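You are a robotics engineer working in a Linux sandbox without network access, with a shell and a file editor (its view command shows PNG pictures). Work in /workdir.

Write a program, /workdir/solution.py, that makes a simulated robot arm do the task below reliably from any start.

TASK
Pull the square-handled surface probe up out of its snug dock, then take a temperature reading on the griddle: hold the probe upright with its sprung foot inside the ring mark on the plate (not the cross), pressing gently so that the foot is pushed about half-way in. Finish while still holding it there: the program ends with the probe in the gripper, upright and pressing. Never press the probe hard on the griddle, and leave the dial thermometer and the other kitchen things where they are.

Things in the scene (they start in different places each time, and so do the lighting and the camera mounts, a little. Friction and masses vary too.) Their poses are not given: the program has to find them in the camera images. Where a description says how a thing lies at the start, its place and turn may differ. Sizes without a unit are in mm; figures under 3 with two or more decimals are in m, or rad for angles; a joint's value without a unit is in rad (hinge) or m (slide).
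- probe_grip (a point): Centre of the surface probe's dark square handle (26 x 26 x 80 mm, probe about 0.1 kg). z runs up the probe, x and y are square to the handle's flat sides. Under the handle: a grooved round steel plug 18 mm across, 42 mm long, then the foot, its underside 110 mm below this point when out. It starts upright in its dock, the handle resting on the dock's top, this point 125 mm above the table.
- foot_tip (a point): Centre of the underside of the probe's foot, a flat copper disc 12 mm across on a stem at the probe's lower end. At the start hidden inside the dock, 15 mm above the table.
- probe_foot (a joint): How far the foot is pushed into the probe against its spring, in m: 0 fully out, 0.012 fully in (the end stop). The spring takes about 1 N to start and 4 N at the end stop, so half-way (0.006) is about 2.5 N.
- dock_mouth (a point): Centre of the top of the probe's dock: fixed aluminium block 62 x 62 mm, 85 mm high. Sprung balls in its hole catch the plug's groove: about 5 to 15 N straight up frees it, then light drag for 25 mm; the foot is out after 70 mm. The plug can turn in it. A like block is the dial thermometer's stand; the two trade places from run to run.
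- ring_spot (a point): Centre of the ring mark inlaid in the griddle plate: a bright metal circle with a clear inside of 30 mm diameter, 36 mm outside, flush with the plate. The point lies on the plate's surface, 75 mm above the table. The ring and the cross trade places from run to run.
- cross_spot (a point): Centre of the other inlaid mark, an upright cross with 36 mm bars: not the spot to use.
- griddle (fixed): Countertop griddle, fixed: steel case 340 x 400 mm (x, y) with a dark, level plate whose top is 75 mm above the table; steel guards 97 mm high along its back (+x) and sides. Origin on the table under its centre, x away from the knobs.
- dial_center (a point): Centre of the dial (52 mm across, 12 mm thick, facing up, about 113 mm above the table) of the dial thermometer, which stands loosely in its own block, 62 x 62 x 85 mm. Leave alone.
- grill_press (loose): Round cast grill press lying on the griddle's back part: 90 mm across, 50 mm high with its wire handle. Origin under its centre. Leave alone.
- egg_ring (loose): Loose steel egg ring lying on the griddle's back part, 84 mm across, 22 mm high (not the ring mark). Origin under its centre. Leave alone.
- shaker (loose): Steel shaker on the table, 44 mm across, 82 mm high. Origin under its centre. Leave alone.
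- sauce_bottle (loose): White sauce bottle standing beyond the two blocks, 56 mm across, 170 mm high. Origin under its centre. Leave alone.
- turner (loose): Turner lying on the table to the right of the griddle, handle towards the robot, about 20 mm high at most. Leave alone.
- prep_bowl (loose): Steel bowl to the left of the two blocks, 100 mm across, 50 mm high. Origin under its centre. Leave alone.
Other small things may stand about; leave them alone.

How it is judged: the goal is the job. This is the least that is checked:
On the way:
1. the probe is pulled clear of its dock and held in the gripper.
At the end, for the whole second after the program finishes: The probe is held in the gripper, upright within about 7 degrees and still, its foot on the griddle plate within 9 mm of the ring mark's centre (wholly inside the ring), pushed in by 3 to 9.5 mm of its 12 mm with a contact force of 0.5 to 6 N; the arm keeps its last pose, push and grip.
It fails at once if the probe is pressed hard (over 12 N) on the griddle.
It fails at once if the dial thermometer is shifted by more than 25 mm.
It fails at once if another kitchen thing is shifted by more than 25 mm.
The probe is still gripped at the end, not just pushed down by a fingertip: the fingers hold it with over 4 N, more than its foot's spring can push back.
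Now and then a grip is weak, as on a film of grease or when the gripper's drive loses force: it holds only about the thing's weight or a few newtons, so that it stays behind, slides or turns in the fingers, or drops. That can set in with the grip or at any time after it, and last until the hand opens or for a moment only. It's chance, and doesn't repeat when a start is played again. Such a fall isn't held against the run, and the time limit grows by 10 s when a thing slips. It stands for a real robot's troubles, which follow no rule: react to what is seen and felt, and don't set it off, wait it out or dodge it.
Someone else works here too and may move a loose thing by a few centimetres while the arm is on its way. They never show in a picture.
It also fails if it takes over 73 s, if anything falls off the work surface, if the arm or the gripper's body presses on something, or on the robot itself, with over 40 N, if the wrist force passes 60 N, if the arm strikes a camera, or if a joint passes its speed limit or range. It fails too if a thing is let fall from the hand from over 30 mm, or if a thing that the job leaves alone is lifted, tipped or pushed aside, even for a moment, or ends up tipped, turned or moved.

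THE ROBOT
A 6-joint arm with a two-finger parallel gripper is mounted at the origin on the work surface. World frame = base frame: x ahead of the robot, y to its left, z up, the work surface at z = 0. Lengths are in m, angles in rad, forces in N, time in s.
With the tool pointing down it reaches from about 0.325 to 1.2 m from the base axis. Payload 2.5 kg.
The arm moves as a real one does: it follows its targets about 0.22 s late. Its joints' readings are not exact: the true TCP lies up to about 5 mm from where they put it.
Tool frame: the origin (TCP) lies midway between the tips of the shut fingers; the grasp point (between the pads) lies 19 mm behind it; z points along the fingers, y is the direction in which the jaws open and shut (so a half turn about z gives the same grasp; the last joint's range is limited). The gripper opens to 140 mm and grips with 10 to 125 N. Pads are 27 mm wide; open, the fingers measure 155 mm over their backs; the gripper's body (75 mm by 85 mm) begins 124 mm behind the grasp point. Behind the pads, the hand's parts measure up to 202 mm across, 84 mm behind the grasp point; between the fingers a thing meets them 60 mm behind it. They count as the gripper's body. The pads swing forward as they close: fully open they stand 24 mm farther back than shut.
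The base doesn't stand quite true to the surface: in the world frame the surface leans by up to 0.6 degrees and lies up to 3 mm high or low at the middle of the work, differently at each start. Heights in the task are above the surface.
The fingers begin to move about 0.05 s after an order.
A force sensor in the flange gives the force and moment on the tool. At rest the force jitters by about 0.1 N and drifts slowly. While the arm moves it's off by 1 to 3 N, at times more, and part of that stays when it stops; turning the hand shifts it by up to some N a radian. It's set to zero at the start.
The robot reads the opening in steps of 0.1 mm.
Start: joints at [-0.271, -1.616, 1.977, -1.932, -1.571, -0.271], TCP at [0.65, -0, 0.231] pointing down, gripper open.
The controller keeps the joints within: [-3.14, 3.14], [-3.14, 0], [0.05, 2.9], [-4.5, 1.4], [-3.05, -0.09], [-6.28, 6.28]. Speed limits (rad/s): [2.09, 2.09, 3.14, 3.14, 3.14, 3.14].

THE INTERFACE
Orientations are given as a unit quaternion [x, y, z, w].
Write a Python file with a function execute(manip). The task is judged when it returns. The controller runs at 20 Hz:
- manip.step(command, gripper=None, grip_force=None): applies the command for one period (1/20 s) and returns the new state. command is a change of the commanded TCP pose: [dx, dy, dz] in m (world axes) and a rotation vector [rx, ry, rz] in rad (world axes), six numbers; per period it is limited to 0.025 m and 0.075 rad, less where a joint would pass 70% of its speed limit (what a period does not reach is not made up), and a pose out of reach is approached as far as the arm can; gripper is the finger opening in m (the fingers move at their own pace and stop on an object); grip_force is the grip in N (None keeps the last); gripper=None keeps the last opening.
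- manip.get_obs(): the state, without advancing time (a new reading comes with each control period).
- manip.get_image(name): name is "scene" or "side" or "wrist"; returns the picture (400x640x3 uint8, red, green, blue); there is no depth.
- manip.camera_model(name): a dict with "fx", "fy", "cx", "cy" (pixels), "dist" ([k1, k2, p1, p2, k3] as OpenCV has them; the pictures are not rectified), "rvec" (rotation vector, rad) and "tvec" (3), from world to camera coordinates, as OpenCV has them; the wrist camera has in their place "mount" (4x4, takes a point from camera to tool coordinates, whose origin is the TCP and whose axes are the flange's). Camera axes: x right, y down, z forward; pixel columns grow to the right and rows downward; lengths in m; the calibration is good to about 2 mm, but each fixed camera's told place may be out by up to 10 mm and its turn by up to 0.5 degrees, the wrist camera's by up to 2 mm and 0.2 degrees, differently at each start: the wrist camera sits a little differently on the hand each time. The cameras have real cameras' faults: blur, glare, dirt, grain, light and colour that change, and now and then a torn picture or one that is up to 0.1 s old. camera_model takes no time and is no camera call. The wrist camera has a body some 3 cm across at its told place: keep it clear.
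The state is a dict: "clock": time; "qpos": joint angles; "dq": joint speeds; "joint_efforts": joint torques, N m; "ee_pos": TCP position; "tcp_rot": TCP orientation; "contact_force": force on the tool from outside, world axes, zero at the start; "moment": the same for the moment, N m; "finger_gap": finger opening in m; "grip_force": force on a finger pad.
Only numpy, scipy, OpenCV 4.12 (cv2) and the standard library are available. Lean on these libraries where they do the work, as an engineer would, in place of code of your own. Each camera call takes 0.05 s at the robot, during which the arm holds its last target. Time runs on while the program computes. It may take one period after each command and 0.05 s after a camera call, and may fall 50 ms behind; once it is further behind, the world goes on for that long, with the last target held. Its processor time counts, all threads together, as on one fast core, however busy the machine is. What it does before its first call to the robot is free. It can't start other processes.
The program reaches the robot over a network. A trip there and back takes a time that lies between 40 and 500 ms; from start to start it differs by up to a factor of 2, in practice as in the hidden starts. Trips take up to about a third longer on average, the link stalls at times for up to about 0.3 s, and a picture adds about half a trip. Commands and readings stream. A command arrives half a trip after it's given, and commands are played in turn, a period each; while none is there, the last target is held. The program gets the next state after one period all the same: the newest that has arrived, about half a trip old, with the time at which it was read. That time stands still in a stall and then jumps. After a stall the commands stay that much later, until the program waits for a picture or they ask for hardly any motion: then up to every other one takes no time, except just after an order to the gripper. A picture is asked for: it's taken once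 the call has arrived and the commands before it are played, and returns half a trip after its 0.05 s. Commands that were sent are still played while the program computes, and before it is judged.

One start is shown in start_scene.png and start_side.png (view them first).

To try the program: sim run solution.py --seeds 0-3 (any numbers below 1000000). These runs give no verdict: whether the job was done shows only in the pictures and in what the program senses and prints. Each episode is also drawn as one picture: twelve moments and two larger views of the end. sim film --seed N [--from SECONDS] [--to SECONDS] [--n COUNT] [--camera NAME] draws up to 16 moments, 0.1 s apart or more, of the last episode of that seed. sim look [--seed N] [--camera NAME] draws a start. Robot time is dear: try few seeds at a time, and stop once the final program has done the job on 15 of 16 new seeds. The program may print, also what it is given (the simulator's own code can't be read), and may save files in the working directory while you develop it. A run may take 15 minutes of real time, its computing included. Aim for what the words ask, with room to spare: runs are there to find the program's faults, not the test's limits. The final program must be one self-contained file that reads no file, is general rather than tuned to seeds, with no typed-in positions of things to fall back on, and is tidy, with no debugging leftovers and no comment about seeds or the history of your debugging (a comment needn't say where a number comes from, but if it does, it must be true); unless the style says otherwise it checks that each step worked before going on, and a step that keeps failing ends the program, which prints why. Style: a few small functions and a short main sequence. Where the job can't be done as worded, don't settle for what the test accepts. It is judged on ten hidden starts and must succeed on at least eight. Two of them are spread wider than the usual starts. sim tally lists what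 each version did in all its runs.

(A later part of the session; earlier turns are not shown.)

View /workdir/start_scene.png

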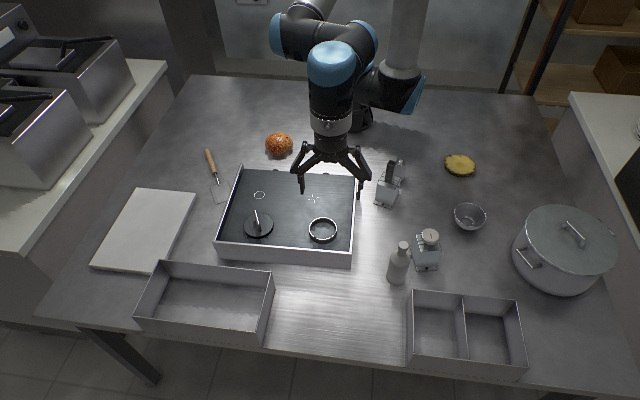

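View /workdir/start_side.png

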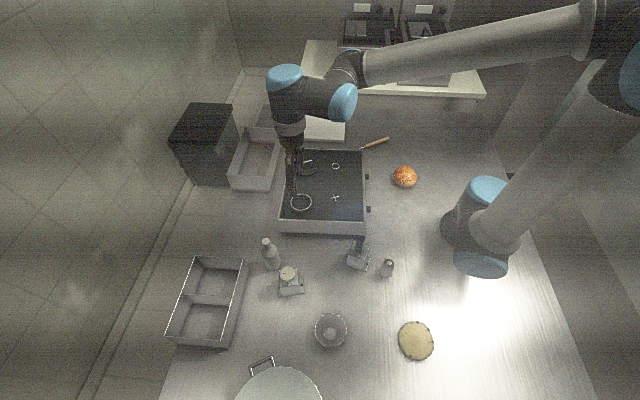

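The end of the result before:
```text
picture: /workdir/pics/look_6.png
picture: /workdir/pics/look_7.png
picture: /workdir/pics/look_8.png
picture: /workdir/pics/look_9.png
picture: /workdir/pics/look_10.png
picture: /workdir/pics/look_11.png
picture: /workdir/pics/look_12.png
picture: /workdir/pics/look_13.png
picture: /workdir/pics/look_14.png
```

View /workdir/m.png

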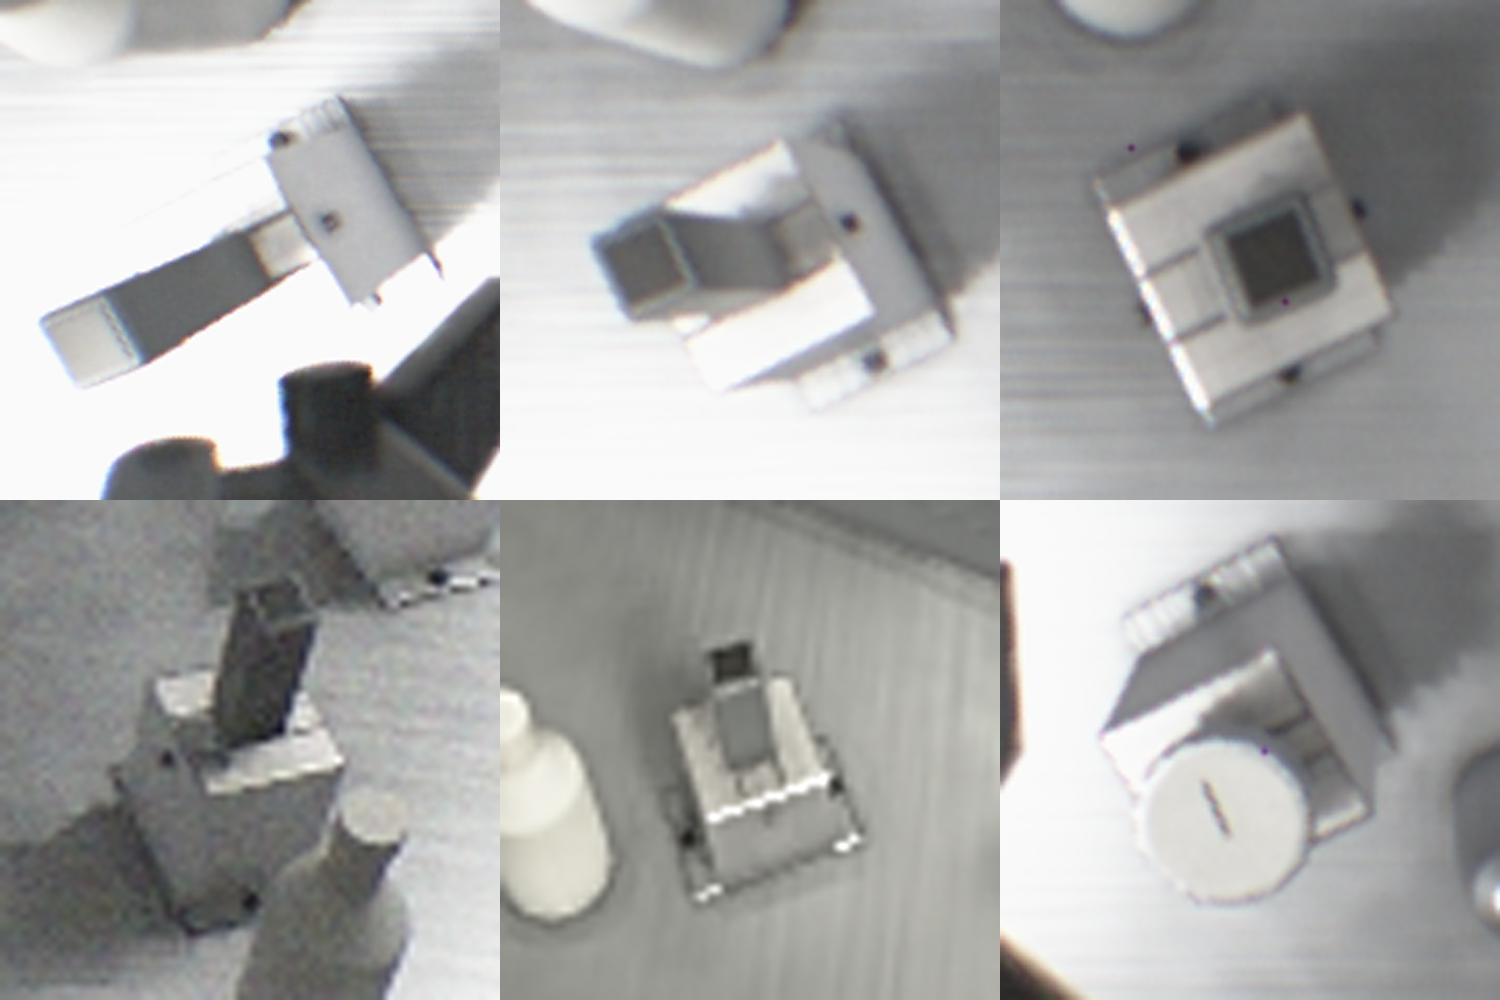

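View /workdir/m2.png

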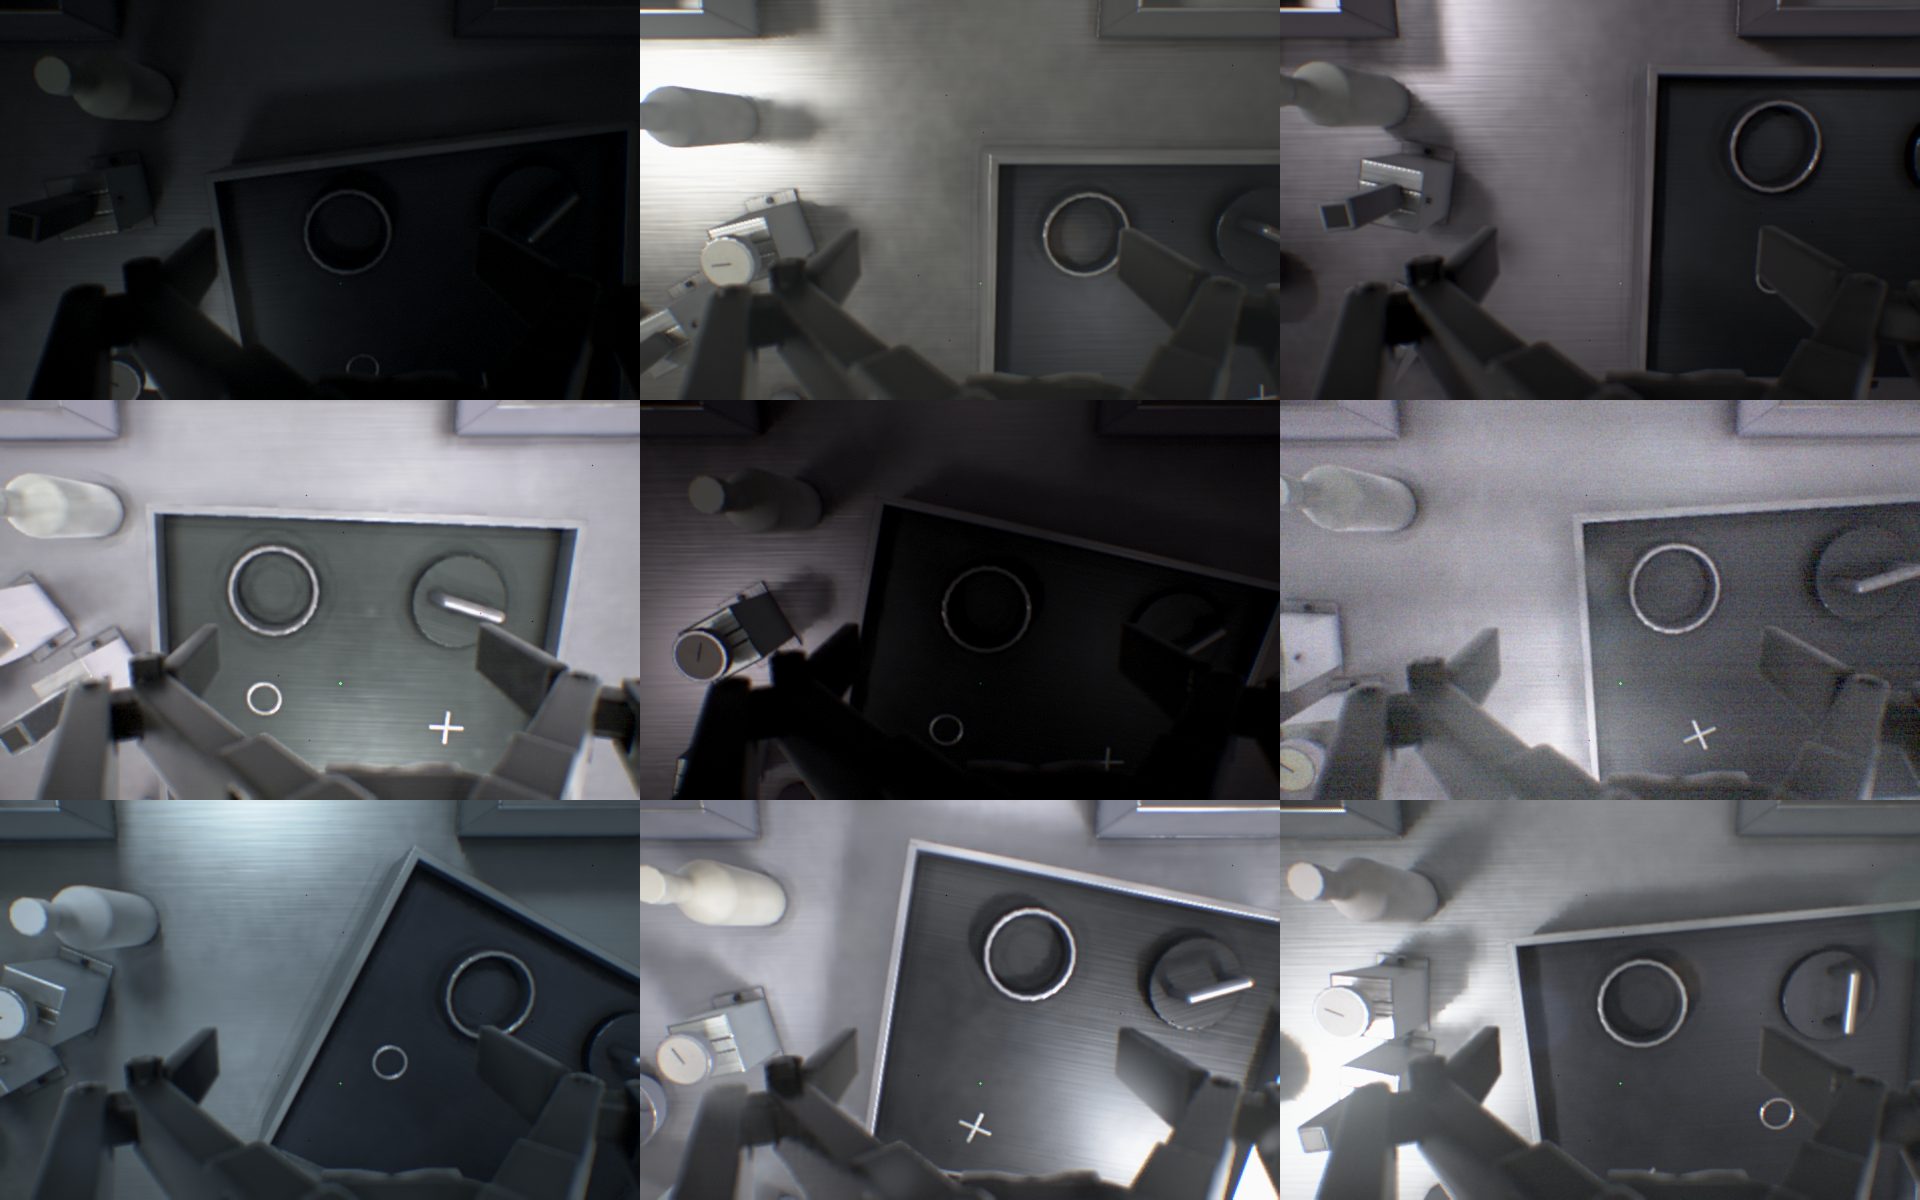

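```bash
cd /workdir; cat > ex2.py <<'E'
import numpy as np, pickle, time
def execute(m):
    cams={n:m.camera_model(n) for n in('scene','side','wrist')}
    s=m.get_obs()
    out=[]
    def snap(names):
        for n in names:
            im=m.get_image(n); o=m.get_obs(); out.append((n,im,o))
    cur=np.array(s['ee_pos'])
    for p,names in [((0.55,0,0.43),['scene','side','wrist']),((0.56,0.17,0.30),['wrist']),((0.56,0.33,0.30),['wrist'])]:
        p=np.array(p); d=p-cur; n=20
        u=np.linspace(0,1,n+1); u=3*u**2-2*u**3
        for du in np.diff(u): s=m.step(np.r_[d*du,0,0,0])
        cur=p
        for i in range(14): s=m.step(np.zeros(6)); 
        snap(names)
    k=int(abs(cams['scene']['tvec'][0])*1e6)
    print(k)
    pickle.dump((cams,out),open(f'data/ex2_{k}.pkl','wb'))
E
sim run ex2.py --seeds 1-9 | tee ex2.log | grep -v -e peaks -e drawn -e printed
python3 - <<'E'
import re,os,pickle,cv2,numpy as np
t=open('ex2.log').read()
rows=[]
for s,k in re.findall(r'seed (\d+): ran.*?printed:\s+(\d+)',t,re.S):
    os.rename(f'data/ex2_{k}.pkl',f'data/sv_{s}.pkl')
    c,o=pickle.load(open(f'data/sv_{s}.pkl','rb'))
    I=[x[1][...,::-1] for x in o]
    rows.append(np.hstack([I[0][110:330,170:530],I[1][120:340,230:450]]+[cv2.resize(i,(352,220),interpolation=cv2.INTER_AREA) for i in I[2:]]))
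cv2.imwrite('m.png',np.vstack(rows))
E
```

View /workdir/m.png

```text
seed 1: ran (9.35 s)
    168900
seed 2: ran (8.9 s)
    143282
seed 3: ran (9.32 s)
    181563
seed 4: ran (8.56 s)
    163013
seed 5: ran (9.01 s)
    181968
seed 6: ran (9.22 s)
    164711
seed 7: ran (8.27 s)
    146732
seed 8: ran (8.72 s)
    184607
seed 9: ran (9.25 s)
    121143
9 run
```

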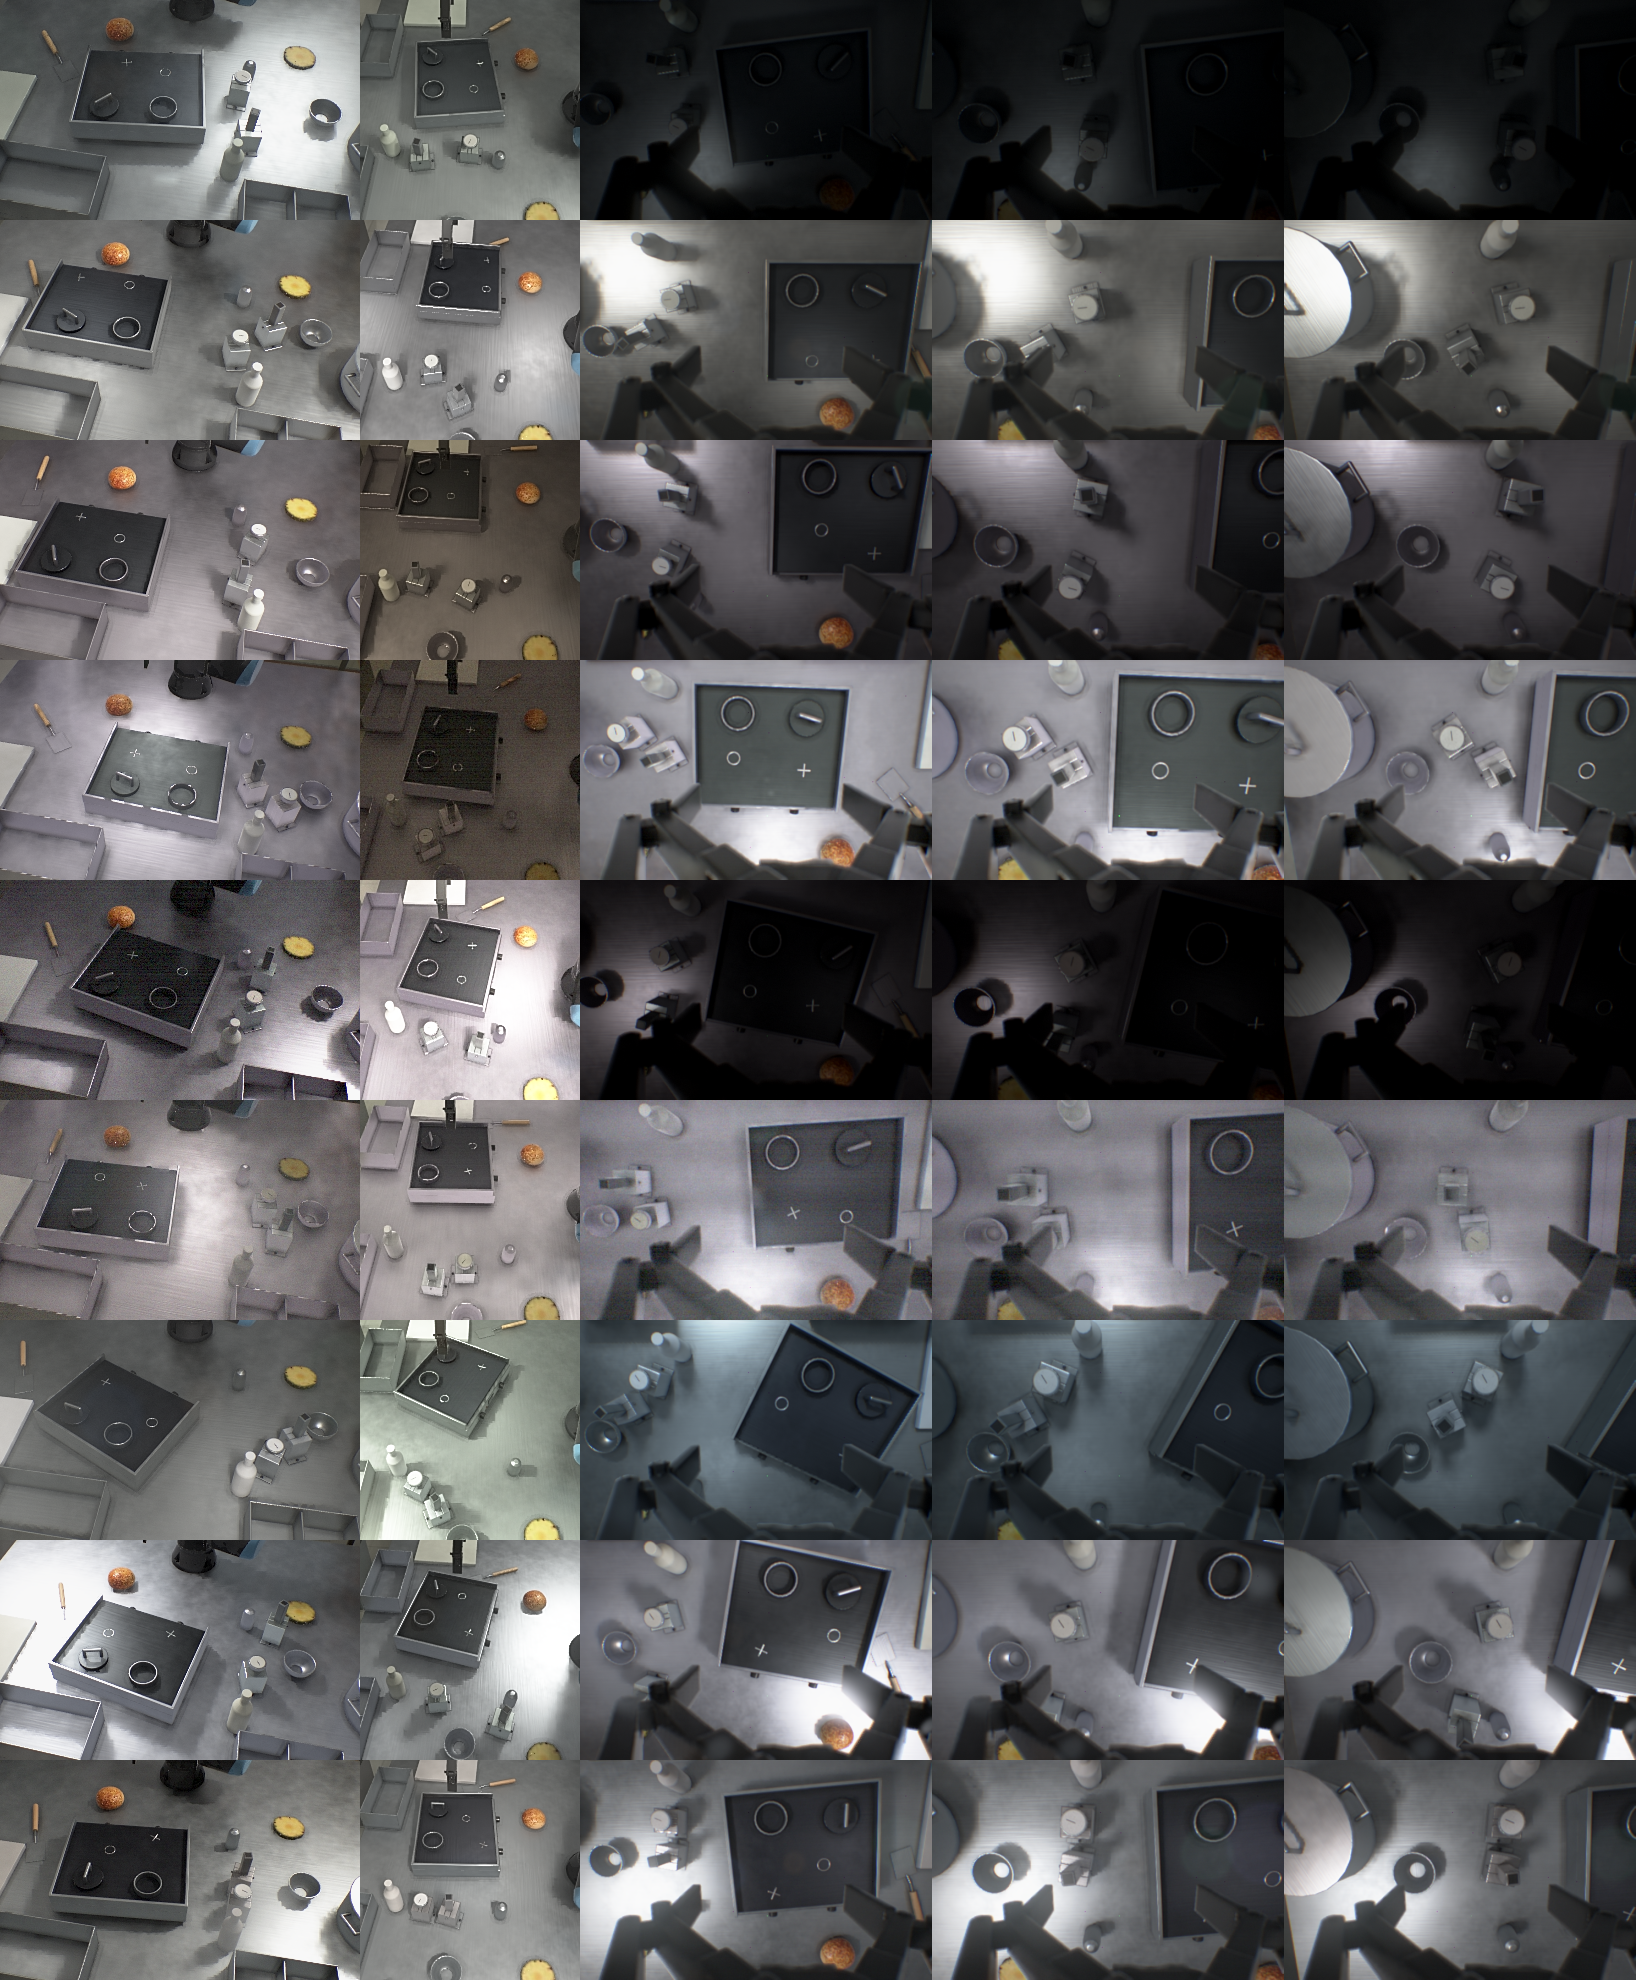

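```bash
cd /workdir; cat > vis.py <<'E'
import cv2, numpy as np, pickle
from scipy.spatial.transform import Rotation
class View:
    def __init__(s,im,model,state):
        s.im=im
        s.K=np.array([[model['fx'],0,model['cx']],[0,model['fy'],model['cy']],[0,0,1]]);s.dist=np.array(model['dist'])
        if 'mount' in model:
            T=np.eye(4);T[:3,:3]=Rotation.from_quat(state['tcp_rot']).as_matrix();T[:3,3]=state['ee_pos']
            T=T@model['mount'];s.R=T[:3,:3].T;s.c=T[:3,3]
        else:
            s.R=cv2.Rodrigues(np.array(model['rvec']))[0];s.c=-s.R.T@model['tvec']
    def project(s,P):
        P=np.asarray(P,float)
        return cv2.projectPoints(P.reshape(-1,3),s.R,-s.R@s.c,s.K,s.dist)[0].reshape(P.shape[:-1]+(2,))
    def back(s,uv,z):
        n=cv2.undistortPoints(np.array([[uv]],float),s.K,s.dist)[0,0];d=s.R.T@np.r_[n,1]
        return s.c+d*(z-s.c[2])/d[2]
def load(f):
    c,o=pickle.load(open(f,'rb'))[:2]
    return [View(im,c[n],st) for n,im,st in o]
def crop(v,P,r,size=300):
    uv=v.project(P);a=cv2.getRectSubPix(v.im[...,::-1].copy(),(2*r,2*r),tuple(uv)).astype(np.float32)
    a=np.sqrt(a);lo,hi=np.percentile(a,[0.5,99.5]);a=np.clip((a-lo)/(hi-lo+1e-6)*255,0,255).astype(np.uint8)
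    return cv2.resize(a,(size,size),interpolation=cv2.INTER_CUBIC)
E
python3 - <<'E'
from vis import *
pts={1:(1515,57),2:(1460,365),3:(1537,494),4:(1504,777),5:(1490,1056),6:(1448,1188),7:(1441,1421),8:(1466,1745),9:(1499,1868)}
cols=[]
for s,(u,v) in pts.items():
    V=load(f'data/sv_{s}.pkl')
    P=V[4].back(((u-1284)/.55,(v-220*(s-1))/.55),0.165);print(s,P.round(4));P[2]=.12
    cols.append(np.vstack([crop(V[i],P,r,220) for i,r in enumerate((32,32,45,50,50))]))
cv2.imwrite('m.png',np.hstack(cols))
E
```

View /workdir/m.png

```text
1 [0.6455 0.2524 0.165 ]
2 [0.4937 0.3423 0.165 ]
3 [0.6505 0.2164 0.165 ]
4 [0.5446 0.2663 0.165 ]
5 [0.4335 0.287  0.165 ]
6 [0.5946 0.3628 0.165 ]
7 [0.5726 0.3748 0.165 ]
8 [0.3732 0.3306 0.165 ]
9 [0.5605 0.2756 0.165 ]
```

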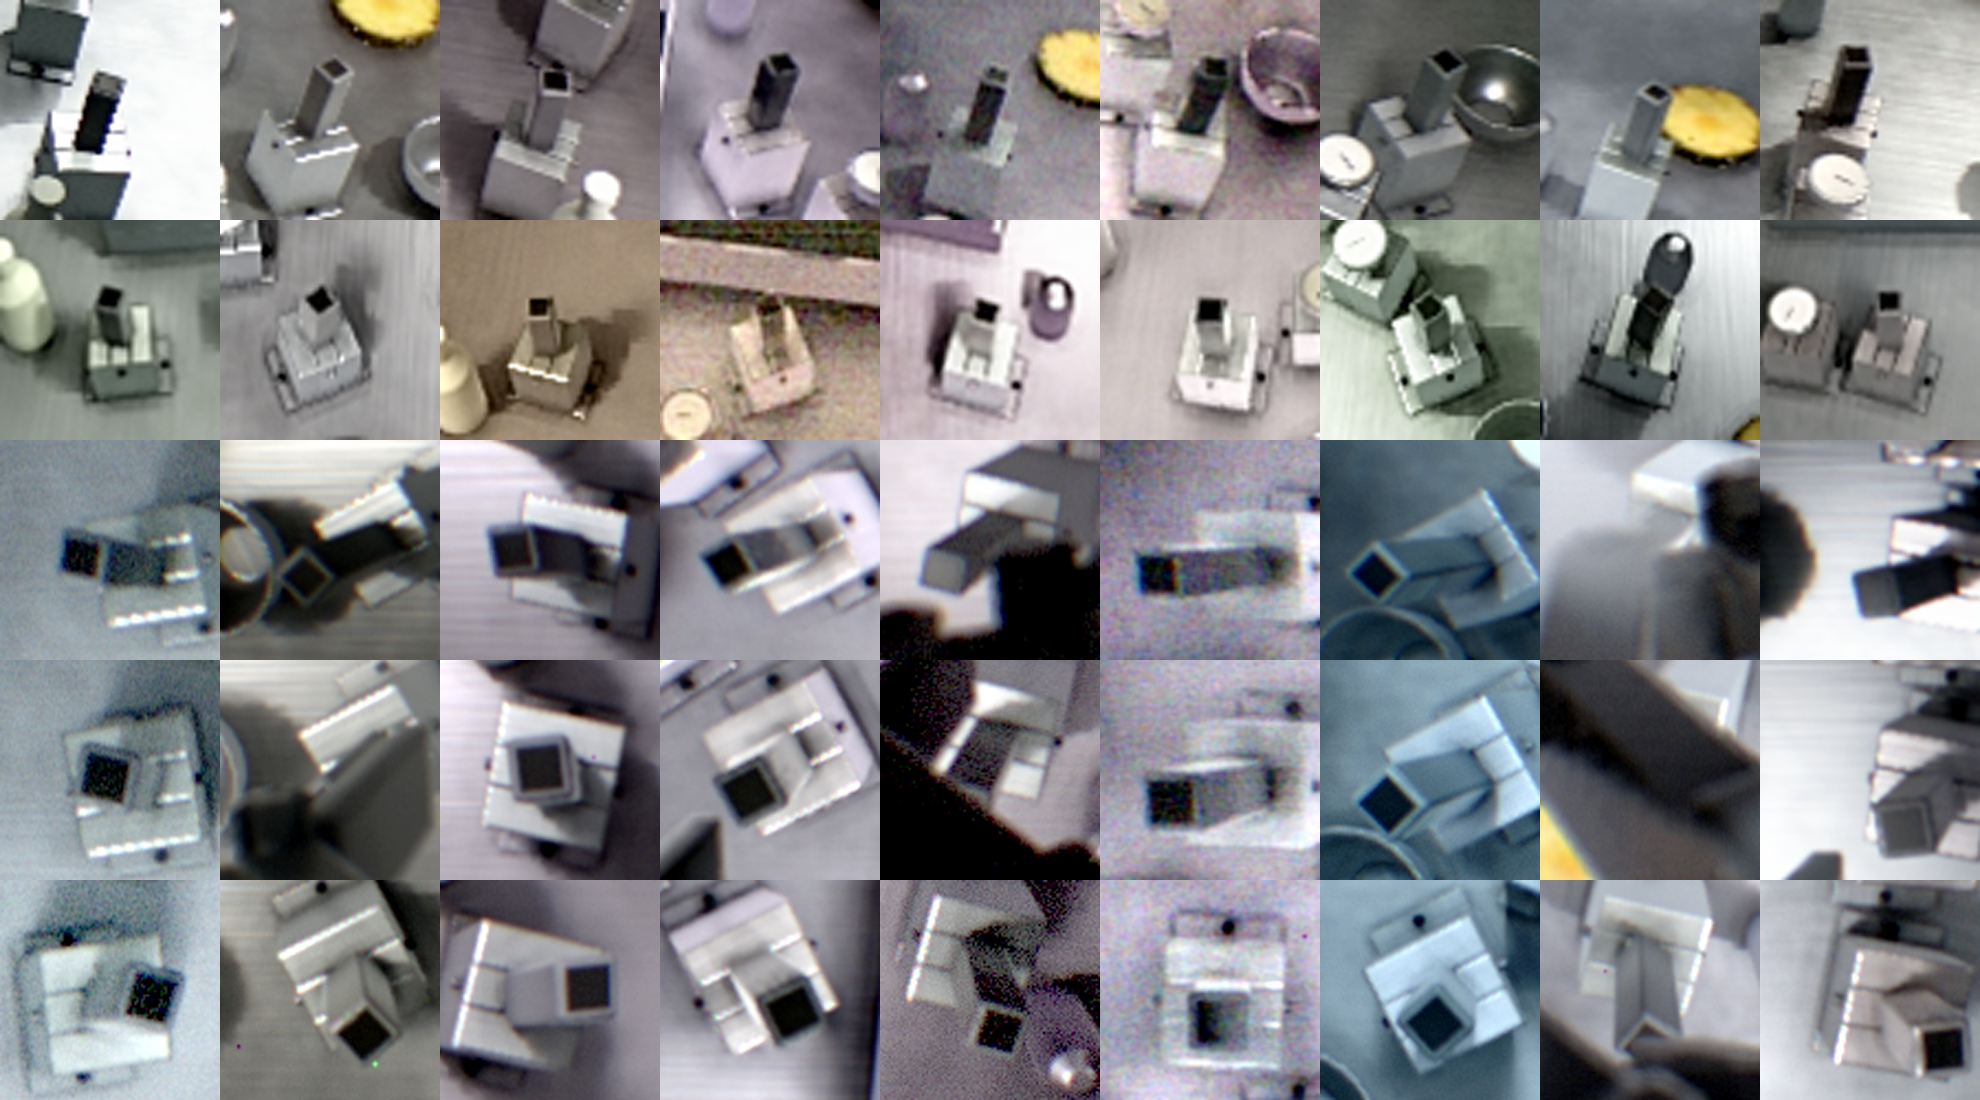

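```bash
cd /workdir; cat > t1.py <<'E'
from vis import *
import time
truth={1:(.6455,.2524),2:(.4937,.3423),3:(.6505,.2164),4:(.5446,.2663),5:(.4335,.287),6:(.5946,.3628),7:(.5726,.3748),8:(.3732,.3306),9:(.5605,.2756)}
def prep(v):
    g=v.im.astype(np.float32).mean(2)
    g=cv2.GaussianBlur(g,(0,0),0.5)
    m=cv2.initUndistortRectifyMap(v.K,v.dist,None,v.K,(640,400),cv2.CV_32FC1)
    v.g=np.log(cv2.remap(g,*m,cv2.INTER_LINEAR,borderMode=cv2.BORDER_REPLICATE)+0.15*np.median(g)+2)
def rect(v,lo,hi,z,res):
    A=np.array([[res,0,lo[0]-v.c[0]],[0,res,lo[1]-v.c[1]],[0,0,z-v.c[2]]])
    n=np.round((np.array(hi)-lo)/res).astype(int)+1
    return cv2.warpPerspective(v.g,v.K@v.R@A,tuple(n),flags=cv2.INTER_LINEAR|cv2.WARP_INVERSE_MAP,borderMode=cv2.BORDER_REPLICATE)
def shift(a,d): return cv2.warpAffine(a,np.array([[1,0,d[0]],[0,1,d[1]]],float),a.shape[::-1],flags=cv2.INTER_LINEAR|cv2.WARP_INVERSE_MAP,borderMode=cv2.BORDER_REPLICATE)
def dirs(n,a=0): t=a+np.arange(n)*2*np.pi/n; return np.c_[np.cos(t),np.sin(t)]
def blob(a,res):
    b=cv2.GaussianBlur(a,(0,0),0.0015/res)
    c=np.sort([shift(b,d*.015/res)-shift(b,d*.005/res) for d in dirs(12)],0)
    return c[1:6].mean(0)
def ring(a,res):
    b=cv2.GaussianBlur(a,(0,0),0.001/res)
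    c=np.sort([shift(b,d*.0165/res)-np.maximum(shift(b,d*.009/res),shift(b,d*.024/res)) for d in dirs(16)],0)
    return c[1:9].mean(0)
def peaks(S,lo,res,n=3):
    S=S.copy();o=[]
    for i in range(n):
        _,m,_,p=cv2.minMaxLoc(S);o.append((round(m,2),(np.array(p)*res+lo).round(3)));cv2.circle(S,p,int(.04/res),-1,-1)
    return o
if __name__=='__main__':
  lo=(.25,-.6);hi=(1.,.65);res=.0025
  for f,z in((blob,.166),(ring,.075)):
    for s in truth:
        V=load(f'data/sv_{s}.pkl')[:3];t=time.process_time()
        M=[]
        for v in V:
            prep(v);m=np.sqrt(np.maximum(f(rect(v,lo,hi,z,res),res),0))
            M.append(cv2.GaussianBlur(cv2.dilate(m,cv2.getStructuringElement(cv2.MORPH_ELLIPSE,(15,15))),(0,0),2))
        pk=peaks(sum(M),lo,res);p=((pk[0][1]-lo)/res).round().astype(int)
        print(s,truth[s],*[f'{a} {b}' for a,b in pk],[round(float(m[p[1],p[0]]),2) for m in M],round(time.process_time()-t,2))
E
python3 t1.py
```

```text
1 (0.6455, 0.2524) 2.1 [0.65  0.245] 1.7 [0.635 0.088] 1.64 [0.595 0.085] [0.41, 0.7, 0.99] 0.19
2 (0.4937, 0.3423) 1.77 [0.5   0.335] 1.46 [ 0.663 -0.022] 1.33 [ 0.65  -0.342] [0.61, 0.74, 0.42] 0.16
3 (0.6505, 0.2164) 2.1 [0.653 0.218] 2.08 [ 0.742 -0.035] 1.73 [ 0.742 -0.112] [0.61, 0.79, 0.71] 0.16
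4 (0.5446, 0.2663) 1.88 [0.538 0.268] 1.47 [ 0.688 -0.13 ] 1.44 [0.702 0.15 ] [0.57, 0.61, 0.7] 0.16
5 (0.4335, 0.287) 1.99 [0.445 0.283] 1.77 [0.51 0.1 ] 1.54 [ 0.492 -0.21 ] [0.6, 0.71, 0.68] 0.16
6 (0.5946, 0.3628) 1.87 [0.588 0.36 ] 1.24 [ 0.572 -0.317] 1.2 [0.382 0.335] [0.41, 0.82, 0.64] 0.15
7 (0.5726, 0.3748) 1.69 [0.562 0.375] 1.43 [ 0.75  -0.055] 1.32 [0.473 0.165] [0.61, 0.47, 0.61] 0.14
8 (0.3732, 0.3306) 1.62 [ 0.69  -0.267] 1.42 [ 0.555 -0.355] 1.38 [ 0.558 -0.257] [0.58, 0.39, 0.64] 0.14
9 (0.5605, 0.2756) 1.72 [0.542 0.26 ] 1.56 [0.67  0.073] 1.34 [ 0.428 -0.19 ] [0.66, 0.69, 0.37] 0.14
1 (0.6455, 0.2524) 1.49 [ 0.462 -0.037] 0.17 [0.45  0.228] 0.14 [0.47  0.188] [0.35, 0.49, 0.66] 0.22
2 (0.4937, 0.3423) 1.56 [ 0.422 -0.145] 0.19 [0.397 0.363] 0.14 [0.612 0.21 ] [0.62, 0.54, 0.4] 0.21
3 (0.6505, 0.2164) 1.85 [ 0.565 -0.17 ] 0.14 [0.483 0.248] 0.12 [0.448 0.27 ] [0.67, 0.48, 0.7] 0.21
4 (0.5446, 0.2663) 1.59 [0.532 0.068] 0.23 [ 0.492 -0.137] 0.19 [ 0.432 -0.13 ] [0.4, 0.49, 0.7] 0.22
5 (0.4335, 0.287) 2.2 [0.502 0.023] 0.18 [ 0.468 -0.202] 0.12 [ 0.483 -0.24 ] [0.63, 0.54, 1.02] 0.23
6 (0.5946, 0.3628) 1.55 [ 0.49  -0.242] 0.08 [ 0.658 -0.06 ] 0.08 [ 0.488 -0.105] [0.53, 0.39, 0.63] 0.21
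7 (0.5726, 0.3748) 1.99 [ 0.578 -0.057] 0.25 [0.55  0.432] 0.1 [0.455 0.462] [0.62, 0.62, 0.75] 0.23
8 (0.3732, 0.3306) 1.63 [ 0.55  -0.212] 0.17 [ 0.272 -0.25 ] 0.11 [0.598 0.233] [0.38, 0.62, 0.63] 0.23
9 (0.5605, 0.2756) 1.61 [ 0.52  -0.165] 0.14 [0.643 0.253] 0.1 [ 0.818 -0.155] [0.69, 0.43, 0.5] 0.23
```

```bash
cd /workdir; cat > t2.py <<'E'
from t1 import *
import itertools,glob
lo=np.array((.25,-.6));hi=(1.,.65);res=.0025
D={s:load(f'data/sv_{s}.pkl')[:3] for s in truth}
D[0]=load(glob.glob('data/ex1*')[0])[3:6];truth[0]=(.622,.208)
for s in D:
    for v in D[s]: prep(v)
for off,(a,b),ro,use in itertools.product((0,1,3),((0,4),(1,6)),(.014,.017),(0,1)):
    out=[]
    for s,V in D.items():
        M=[]
        for v in V:
            g=np.exp(rect(v,lo,hi,.166,res)); g=np.log(g+off*np.median(g))*(1+off)
            B=cv2.GaussianBlur(g,(0,0),0.6)
            inner=np.array([shift(B,d*.005/res) for d in dirs(12)])
            if use: inner=inner.max(0)
            c=np.sort(np.array([shift(B,d*ro/res) for d in dirs(12)])-inner,0)[a:b].mean(0)
            m=np.sqrt(np.maximum(c,0))
            M.append(cv2.GaussianBlur(cv2.dilate(m,cv2.getStructuringElement(cv2.MORPH_ELLIPSE,(13,13))),(0,0),2))
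        pk=peaks(sum(M),lo,res,8)
        t=[m for m,p in pk if np.linalg.norm(p-truth[s])<.035]+[0];f=[m for m,p in pk if np.linalg.norm(p-truth[s])>=.035]
        out.append(t[0]/f[0])
    print(off,a,b,ro,use,np.round(out,2),round(np.mean(out),2))
E
python3 t2.py
```

```text
0 0 4 0.014 0 [1.38 1.45 1.16 1.38 1.28 1.69 1.53 0.   1.31 1.36] 1.25
0 0 4 0.014 1 [2.27 2.24 2.25 2.08 1.43 2.04 1.9  0.96 1.55 1.9 ] 1.86
0 0 4 0.017 0 [1.22 1.34 1.18 1.34 1.18 1.66 1.34 0.   1.25 1.35] 1.19
0 0 4 0.017 1 [1.97 1.8  1.9  1.6  1.67 2.01 1.85 0.92 1.54 1.86] 1.71
0 1 6 0.014 0 [1.26 1.25 1.03 1.29 1.2  1.57 1.3  0.   1.13 1.32] 1.13
0 1 6 0.014 1 [1.7  1.46 1.52 1.75 1.5  1.92 1.62 0.94 1.31 1.78] 1.55
0 1 6 0.017 0 [1.26 1.11 1.03 1.28 1.2  1.52 1.16 0.   1.1  1.35] 1.1
0 1 6 0.017 1 [1.61 1.21 1.42 1.64 1.56 1.83 1.3  0.89 1.22 1.58] 1.43
1 0 4 0.014 0 [1.53 1.53 1.41 1.47 1.35 1.7  1.61 0.   1.49 1.38] 1.35
1 0 4 0.014 1 [2.08 2.4  2.55 2.23 1.53 2.04 1.88 0.89 1.83 2.13] 1.96
1 0 4 0.017 0 [1.36 1.41 1.48 1.47 1.31 1.68 1.47 0.   1.51 1.38] 1.31
1 0 4 0.017 1 [2.02 1.98 2.16 1.73 1.71 2.01 1.91 0.86 1.52 2.2 ] 1.81
1 1 6 0.014 0 [1.41 1.38 1.26 1.4  1.26 1.61 1.35 0.   1.4  1.33] 1.24
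1 1 6 0.014 1 [1.9  1.68 1.81 1.9  1.64 1.92 1.66 0.86 1.61 1.99] 1.7
1 1 6 0.017 0 [1.41 1.28 1.27 1.4  1.18 1.6  1.19 0.   1.39 1.38] 1.21
1 1 6 0.017 1 [1.82 1.42 1.72 1.57 1.5  1.85 1.35 0.81 1.5  1.83] 1.54
3 0 4 0.014 0 [1.55 1.53 1.5  1.4  1.38 1.7  1.63 0.   1.57 1.37] 1.36
3 0 4 0.014 1 [2.02 2.39 2.71 2.17 1.58 2.06 1.86 0.86 1.9  2.2 ] 1.97
3 0 4 0.017 0 [1.44 1.42 1.6  1.52 1.28 1.67 1.49 0.   1.61 1.38] 1.34
3 0 4 0.017 1 [1.88 2.   2.27 1.75 1.68 2.01 1.89 0.82 1.5  2.26] 1.81
3 1 6 0.014 0 [1.4  1.37 1.36 1.38 1.14 1.61 1.38 0.   1.51 1.3 ] 1.24
3 1 6 0.014 1 [2.   1.64 1.9  1.86 1.54 1.93 1.65 0.83 1.74 1.96] 1.71
3 1 6 0.017 0 [1.43 1.3  1.37 1.39 1.09 1.61 1.18 0.   1.51 1.37] 1.23
3 1 6 0.017 1 [1.92 1.51 1.82 1.55 1.36 1.86 1.38 0.77 1.64 1.82] 1.56
```

```bash
cd /workdir; cat > t3.py <<'E'
from t1 import *
from scipy.optimize import minimize
from scipy.ndimage import map_coordinates
def sample(v,P):
    q=(P-v.c)@(v.K@v.R).T
    return map_coordinates(v.g,[q[...,1]/q[...,2],q[...,0]/q[...,2]],order=1,mode='nearest')
def sq(p,yaw,h):
    n=dirs(4,yaw);t=dirs(4,yaw+np.pi/2)
    xy=p[:2]+n[:,None]*h+t[:,None]*np.linspace(-.007,.007,15)[:,None]
    return np.dstack([xy,np.full(xy.shape[:2],p[2])])
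for s in (1,3,4,7):
    V=load(f'data/sv_{s}.pkl')[2:]
    for v in V: prep(v)
    def f(x): return -sum(np.mean(sample(v,sq(x[:3]/1e3,x[3]/20,x[4]/1e3+.001))-sample(v,sq(x[:3]/1e3,x[3]/20,x[4]/1e3-.001))) for v in V[1:])
    best=min((minimize(f,x0,method='Nelder-Mead',options=dict(initial_simplex=np.vstack([x0,x0+2*np.eye(5)]))) for x0 in [np.r_[np.array(truth[s])*1e3,166,a*20,10] for a in np.arange(0,1.5,.25)]),key=lambda r:r.fun)
    print(s,best.x.round(2),best.fun)
E
python3 t3.py
```

```text
1 [639.99 246.72 168.29  26.76   8.45] -1.4824070930480957
3 [648.3  217.01 169.83  33.48   8.46] -0.8775917291641235
4 [544.42 265.52 162.54   9.11  12.39] -0.595138669013977
7 [565.26 369.11 174.04  14.49   8.58] -0.7013062834739685
```

```bash
cd /workdir; cat > core.py <<'E'
import cv2
import numpy as np
from scipy.ndimage import map_coordinates
from scipy.optimize import minimize
from scipy.spatial.transform import Rotation

cv2.setNumThreads(1)
PERIOD = 0.05
UP = np.array([0.0, 0.0, 1.0])
PLATE_Z = 0.075
RING_RADIUS = 0.0165
CAP_Z = 0.166
CAP_HALF = 0.010
WORK_CENTRE, WORK_HALF = np.array([0.6, 0.0]), np.array([0.4, 0.65])

def circle(count, phase=0.0):
    angles = phase + np.arange(count) * 2 * np.pi / count
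    return np.c_[np.cos(angles), np.sin(angles), np.zeros(count)]

def pointing_down(yaw):
    return Rotation.from_euler("xz", [np.pi, yaw])

class View:
    def __init__(self, image, model, state):
        self.K = np.array([[model["fx"], 0, model["cx"]], [0, model["fy"], model["cy"]], [0, 0, 1]])
        if "mount" in model:
            tool, mount = Rotation.from_quat(state["tcp_rot"]).as_matrix(), np.asarray(model["mount"])
            self.R = (tool @ mount[:3, :3]).T
            self.eye = state["ee_pos"] + tool @ mount[:3, 3]
        else:
            self.R = Rotation.from_rotvec(np.array(model["rvec"])).as_matrix()
            self.eye = -self.R.T @ model["tvec"]
        grey = cv2.GaussianBlur(image.mean(axis=2, dtype=np.float32), (0, 0), 0.6)
        maps = cv2.initUndistortRectifyMap(self.K, np.array(model["dist"]), None, self.K, grey.shape[::-1], cv2.CV_32FC1)
        grey = cv2.remap(grey, *maps, cv2.INTER_LINEAR, borderMode=cv2.BORDER_REPLICATE)
        self.level = 2 * np.log(grey + np.median(grey) + 2)

    def sample(self, points):
        q = (points - self.eye) @ (self.K @ self.R).T
        return map_coordinates(self.level, [q[..., 1] / q[..., 2], q[..., 0] / q[..., 2]], order=1, mode="nearest")

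    def plan(self, centre, half, cell):
        to_ray = np.c_[cell * np.eye(3)[:, :2], centre - np.r_[half, 0] - self.eye]
        size = tuple(np.round(2 * np.asarray(half) / cell).astype(int) + 1)
        return cv2.warpPerspective(self.level, self.K @ self.R @ to_ray, size, borderMode=cv2.BORDER_REPLICATE,
                                   flags=cv2.INTER_LINEAR | cv2.WARP_INVERSE_MAP)

def shifted(image, offsets):
    size = image.shape[::-1]
    return np.array([cv2.getRectSubPix(image, size, tuple((np.array(size) - 1) / 2 + o[:2])) for o in offsets])

def ring_response(plan, cell):
    inside, line, outside = (shifted(plan, circle(16) * r / cell) for r in (0.009, RING_RADIUS, 0.024))
    return np.sort(line - np.maximum(inside, outside), axis=0)[1:9].mean(axis=0)

def cap_response(plan, cell):
    inside, outside = (shifted(plan, circle(12) * r / cell) for r in (0.005, 0.014))
    return np.sort(outside, axis=0)[:4].mean(axis=0) - inside.max(axis=0)

def candidates(views, response, height, count):
    cell, total = 0.0025, 0
    slack = cv2.getStructuringElement(cv2.MORPH_ELLIPSE, (13, 13))
    for view in views:
        plan = cv2.GaussianBlur(view.plan(np.r_[WORK_CENTRE, height], WORK_HALF, cell), (0, 0), 0.5)
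        total = total + cv2.GaussianBlur(cv2.dilate(np.sqrt(response(plan, cell).clip(0)), slack), (0, 0), 3)
    found = []
    for _ in range(count):
        _, score, _, peak = cv2.minMaxLoc(total)
        found.append(np.r_[WORK_CENTRE - WORK_HALF + cell * np.array(peak), height])
        cv2.circle(total, peak, int(0.04 / cell), 0, -1)
    return found

class Arm:
    def __init__(self, manip):
        self.manip = manip
        self.state = manip.get_obs()
        self.pos = np.array(self.state["ee_pos"])
        self.rot = Rotation.from_quat(self.state["tcp_rot"])
        self.mount = np.asarray(manip.camera_model("wrist")["mount"])
    def step(self, shift=np.zeros(3), turn=np.zeros(3), **hand):
        self.state = self.manip.step(np.r_[shift, turn], **hand)
        self.pos = self.pos + shift
        self.rot = Rotation.from_rotvec(turn) * self.rot
    def move(self, pos, rot=None, speed=0.3):
        shift = pos - self.pos
        turn = np.zeros(3) if rot is None else (rot * self.rot.inv()).as_rotvec()
        length = np.linalg.norm(shift)
        duration = max(length / speed, np.linalg.norm(turn) / 0.8, 2 * np.sqrt(length), 0.2)
        progress = (1 - np.cos(np.linspace(0, np.pi, int(duration / PERIOD) + 2))) / 2
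        for share in np.diff(progress):
            self.step(shift * share, turn * share)
    def wait(self, duration):
        forces = []
        for _ in range(round(duration / PERIOD)):
            self.step()
            forces.append(self.state["contact_force"])
        return np.mean(forces, axis=0)
    def settle(self):
        for _ in range(40):
            turn = (Rotation.from_quat(self.state["tcp_rot"]) * self.rot.inv()).magnitude()
            if np.linalg.norm(self.state["ee_pos"] - self.pos) < 0.0005 and turn < 0.002:
                break
            self.step()
    def look(self, camera="wrist"):
        image = self.manip.get_image(camera)
        self.state = self.manip.get_obs()
        return View(image, self.manip.camera_model(camera), self.state)
    def look_from(self, eye):
        rot = pointing_down(0)
        self.move(eye - rot.apply(self.mount[:3, 3].copy()), rot)
        self.settle()
        return self.look()
E
cat > wrap.py <<'E'

_execute = execute
def execute(manip):
    import pickle, time, traceback
    np.set_printoptions(precision=4, suppress=True)
    cams={n:manip.camera_model(n) for n in('scene','side','wrist')}
    ims=[];log=[]
    class M:
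        def step(s,c,gripper=None,grip_force=None):
            o=manip.step(c,gripper=gripper,grip_force=grip_force);log.append((np.array(c),gripper,grip_force,o));return o
        def get_obs(s): return manip.get_obs()
        def camera_model(s,n): return cams[n]
        def get_image(s,n):
            im=manip.get_image(n);ims.append((n,im,manip.get_obs()));return im
    try: _execute(M())
    except Exception: print(traceback.format_exc())
    k=int(abs(cams['scene']['tvec'][0])*1e7);print('KEY',k)
    pickle.dump((cams,ims,log),open(f'data/k_{k}.pkl','wb'))
E
cat > go.sh <<'E'
#!/bin/bash
# go.sh tag seeds files...
tag=$1; seeds=$2; shift 2
cat "$@" wrap.py > dev.py
sim run dev.py --seeds $seeds > last.log
grep -v -e KEY -e 'printed:' last.log
python3 - <<P
import re,os
for s,k in re.findall(r'seed (\d+): .*?KEY (\d+)',open('last.log').read(),re.S): os.rename(f'data/k_{k}.pkl',f'data/${tag}_{s}.pkl')
P
E
chmod +x go.sh
cat > m1.py <<'E'
def execute(manip):
    arm=Arm(manip)
    arm.step(gripper=0.0,grip_force=20)
    arm.move(np.array([0.5,0,0.48]));arm.settle()
    V=[arm.look(n) for n in('scene','side','wrist')]
    caps=candidates(V,cap_response,CAP_Z,3);rings=candidates(V,ring_response,PLATE_Z,1)
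    print(caps,rings)
    arm.step(gripper=0.06)
    for p in (rings[0],caps[0]):
        for dy in(-.09,.09):
            arm.look_from(p+[0.02,dy,0.29])
    arm.move(caps[0]+[0,0,0.025]);arm.settle();arm.look()
E
./go.sh a 0,1,5,6,8,9 core.py m1.py
```

```text
seed 0: ran (15.34 s, 0.19 s of it while the program computed)
  peaks (forces smoothed over 0.04 s; joint_speed as a share of its limit): {'wrist_N': 1.59, 'joint_speed': 0.41}
    [array([0.6175, 0.215 , 0.166 ]), array([ 0.405, -0.15 ,  0.166]), array([ 0.5275, -0.195 ,  0.166 ])] [array([ 0.445, -0.22 ,  0.075])]
seed 1: ran (17.7 s, 0.14 s of it while the program computed)
  peaks (forces smoothed over 0.04 s; joint_speed as a share of its limit): {'wrist_N': 1.66, 'joint_speed': 0.32}
    [array([0.64 , 0.245, 0.166]), array([ 0.475 , -0.0275,  0.166 ]), array([0.52 , 0.165, 0.166])] [array([ 0.46  , -0.0375,  0.075 ])]
seed 5: ran (16.62 s, 0.23 s of it while the program computed)
  peaks (forces smoothed over 0.04 s; joint_speed as a share of its limit): {'wrist_N': 1.66, 'joint_speed': 0.32}
    [array([0.44  , 0.2825, 0.166 ]), array([0.51 , 0.025, 0.166]), array([0.5  , 0.085, 0.166])] [array([0.5025, 0.025 , 0.075 ])]
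seed 6: ran (18.13 s, 0.17 s of it while the program computed)
  peaks (forces smoothed over 0.04 s; joint_speed as a share of its limit): {'wrist_N': 2.11, 'joint_speed': 0.45}
    [array([0.5875, 0.36  , 0.166 ]), array([0.9025, 0.4225, 0.166 ]), array([ 0.4975, -0.205 ,  0.166 ])] [array([ 0.49  , -0.2425,  0.075 ])]
seed 8: ran (16.85 s, 0.17 s of it while the program computed)
  peaks (forces smoothed over 0.04 s; joint_speed as a share of its limit): {'wrist_N': 1.6, 'joint_speed': 0.43}
    [array([0.385 , 0.3275, 0.166 ]), array([ 0.425, -0.13 ,  0.166]), array([0.44  , 0.0875, 0.166 ])] [array([ 0.55 , -0.21 ,  0.075])]
seed 9: ran (17.98 s, 0.18 s of it while the program computed)
  peaks (forces smoothed over 0.04 s; joint_speed as a share of its limit): {'wrist_N': 2.13, 'joint_speed': 0.36}
    [array([0.5425, 0.26  , 0.166 ]), array([ 0.5975, -0.145 ,  0.166 ]), array([ 0.525 , -0.1475,  0.166 ])] [array([ 0.52 , -0.17 ,  0.075])]
seed 0 drawn, picture: /workdir/pics/film_16_0.png
seed 1 drawn, picture: /workdir/pics/film_16_1.png
seed 5 drawn, picture: /workdir/pics/film_16_5.png
seed 6 drawn, picture: /workdir/pics/film_16_6.png
seed 8 drawn, picture: /workdir/pics/film_16_8.png
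seed 9 drawn, picture: /workdir/pics/film_16_9.png
6 run
```

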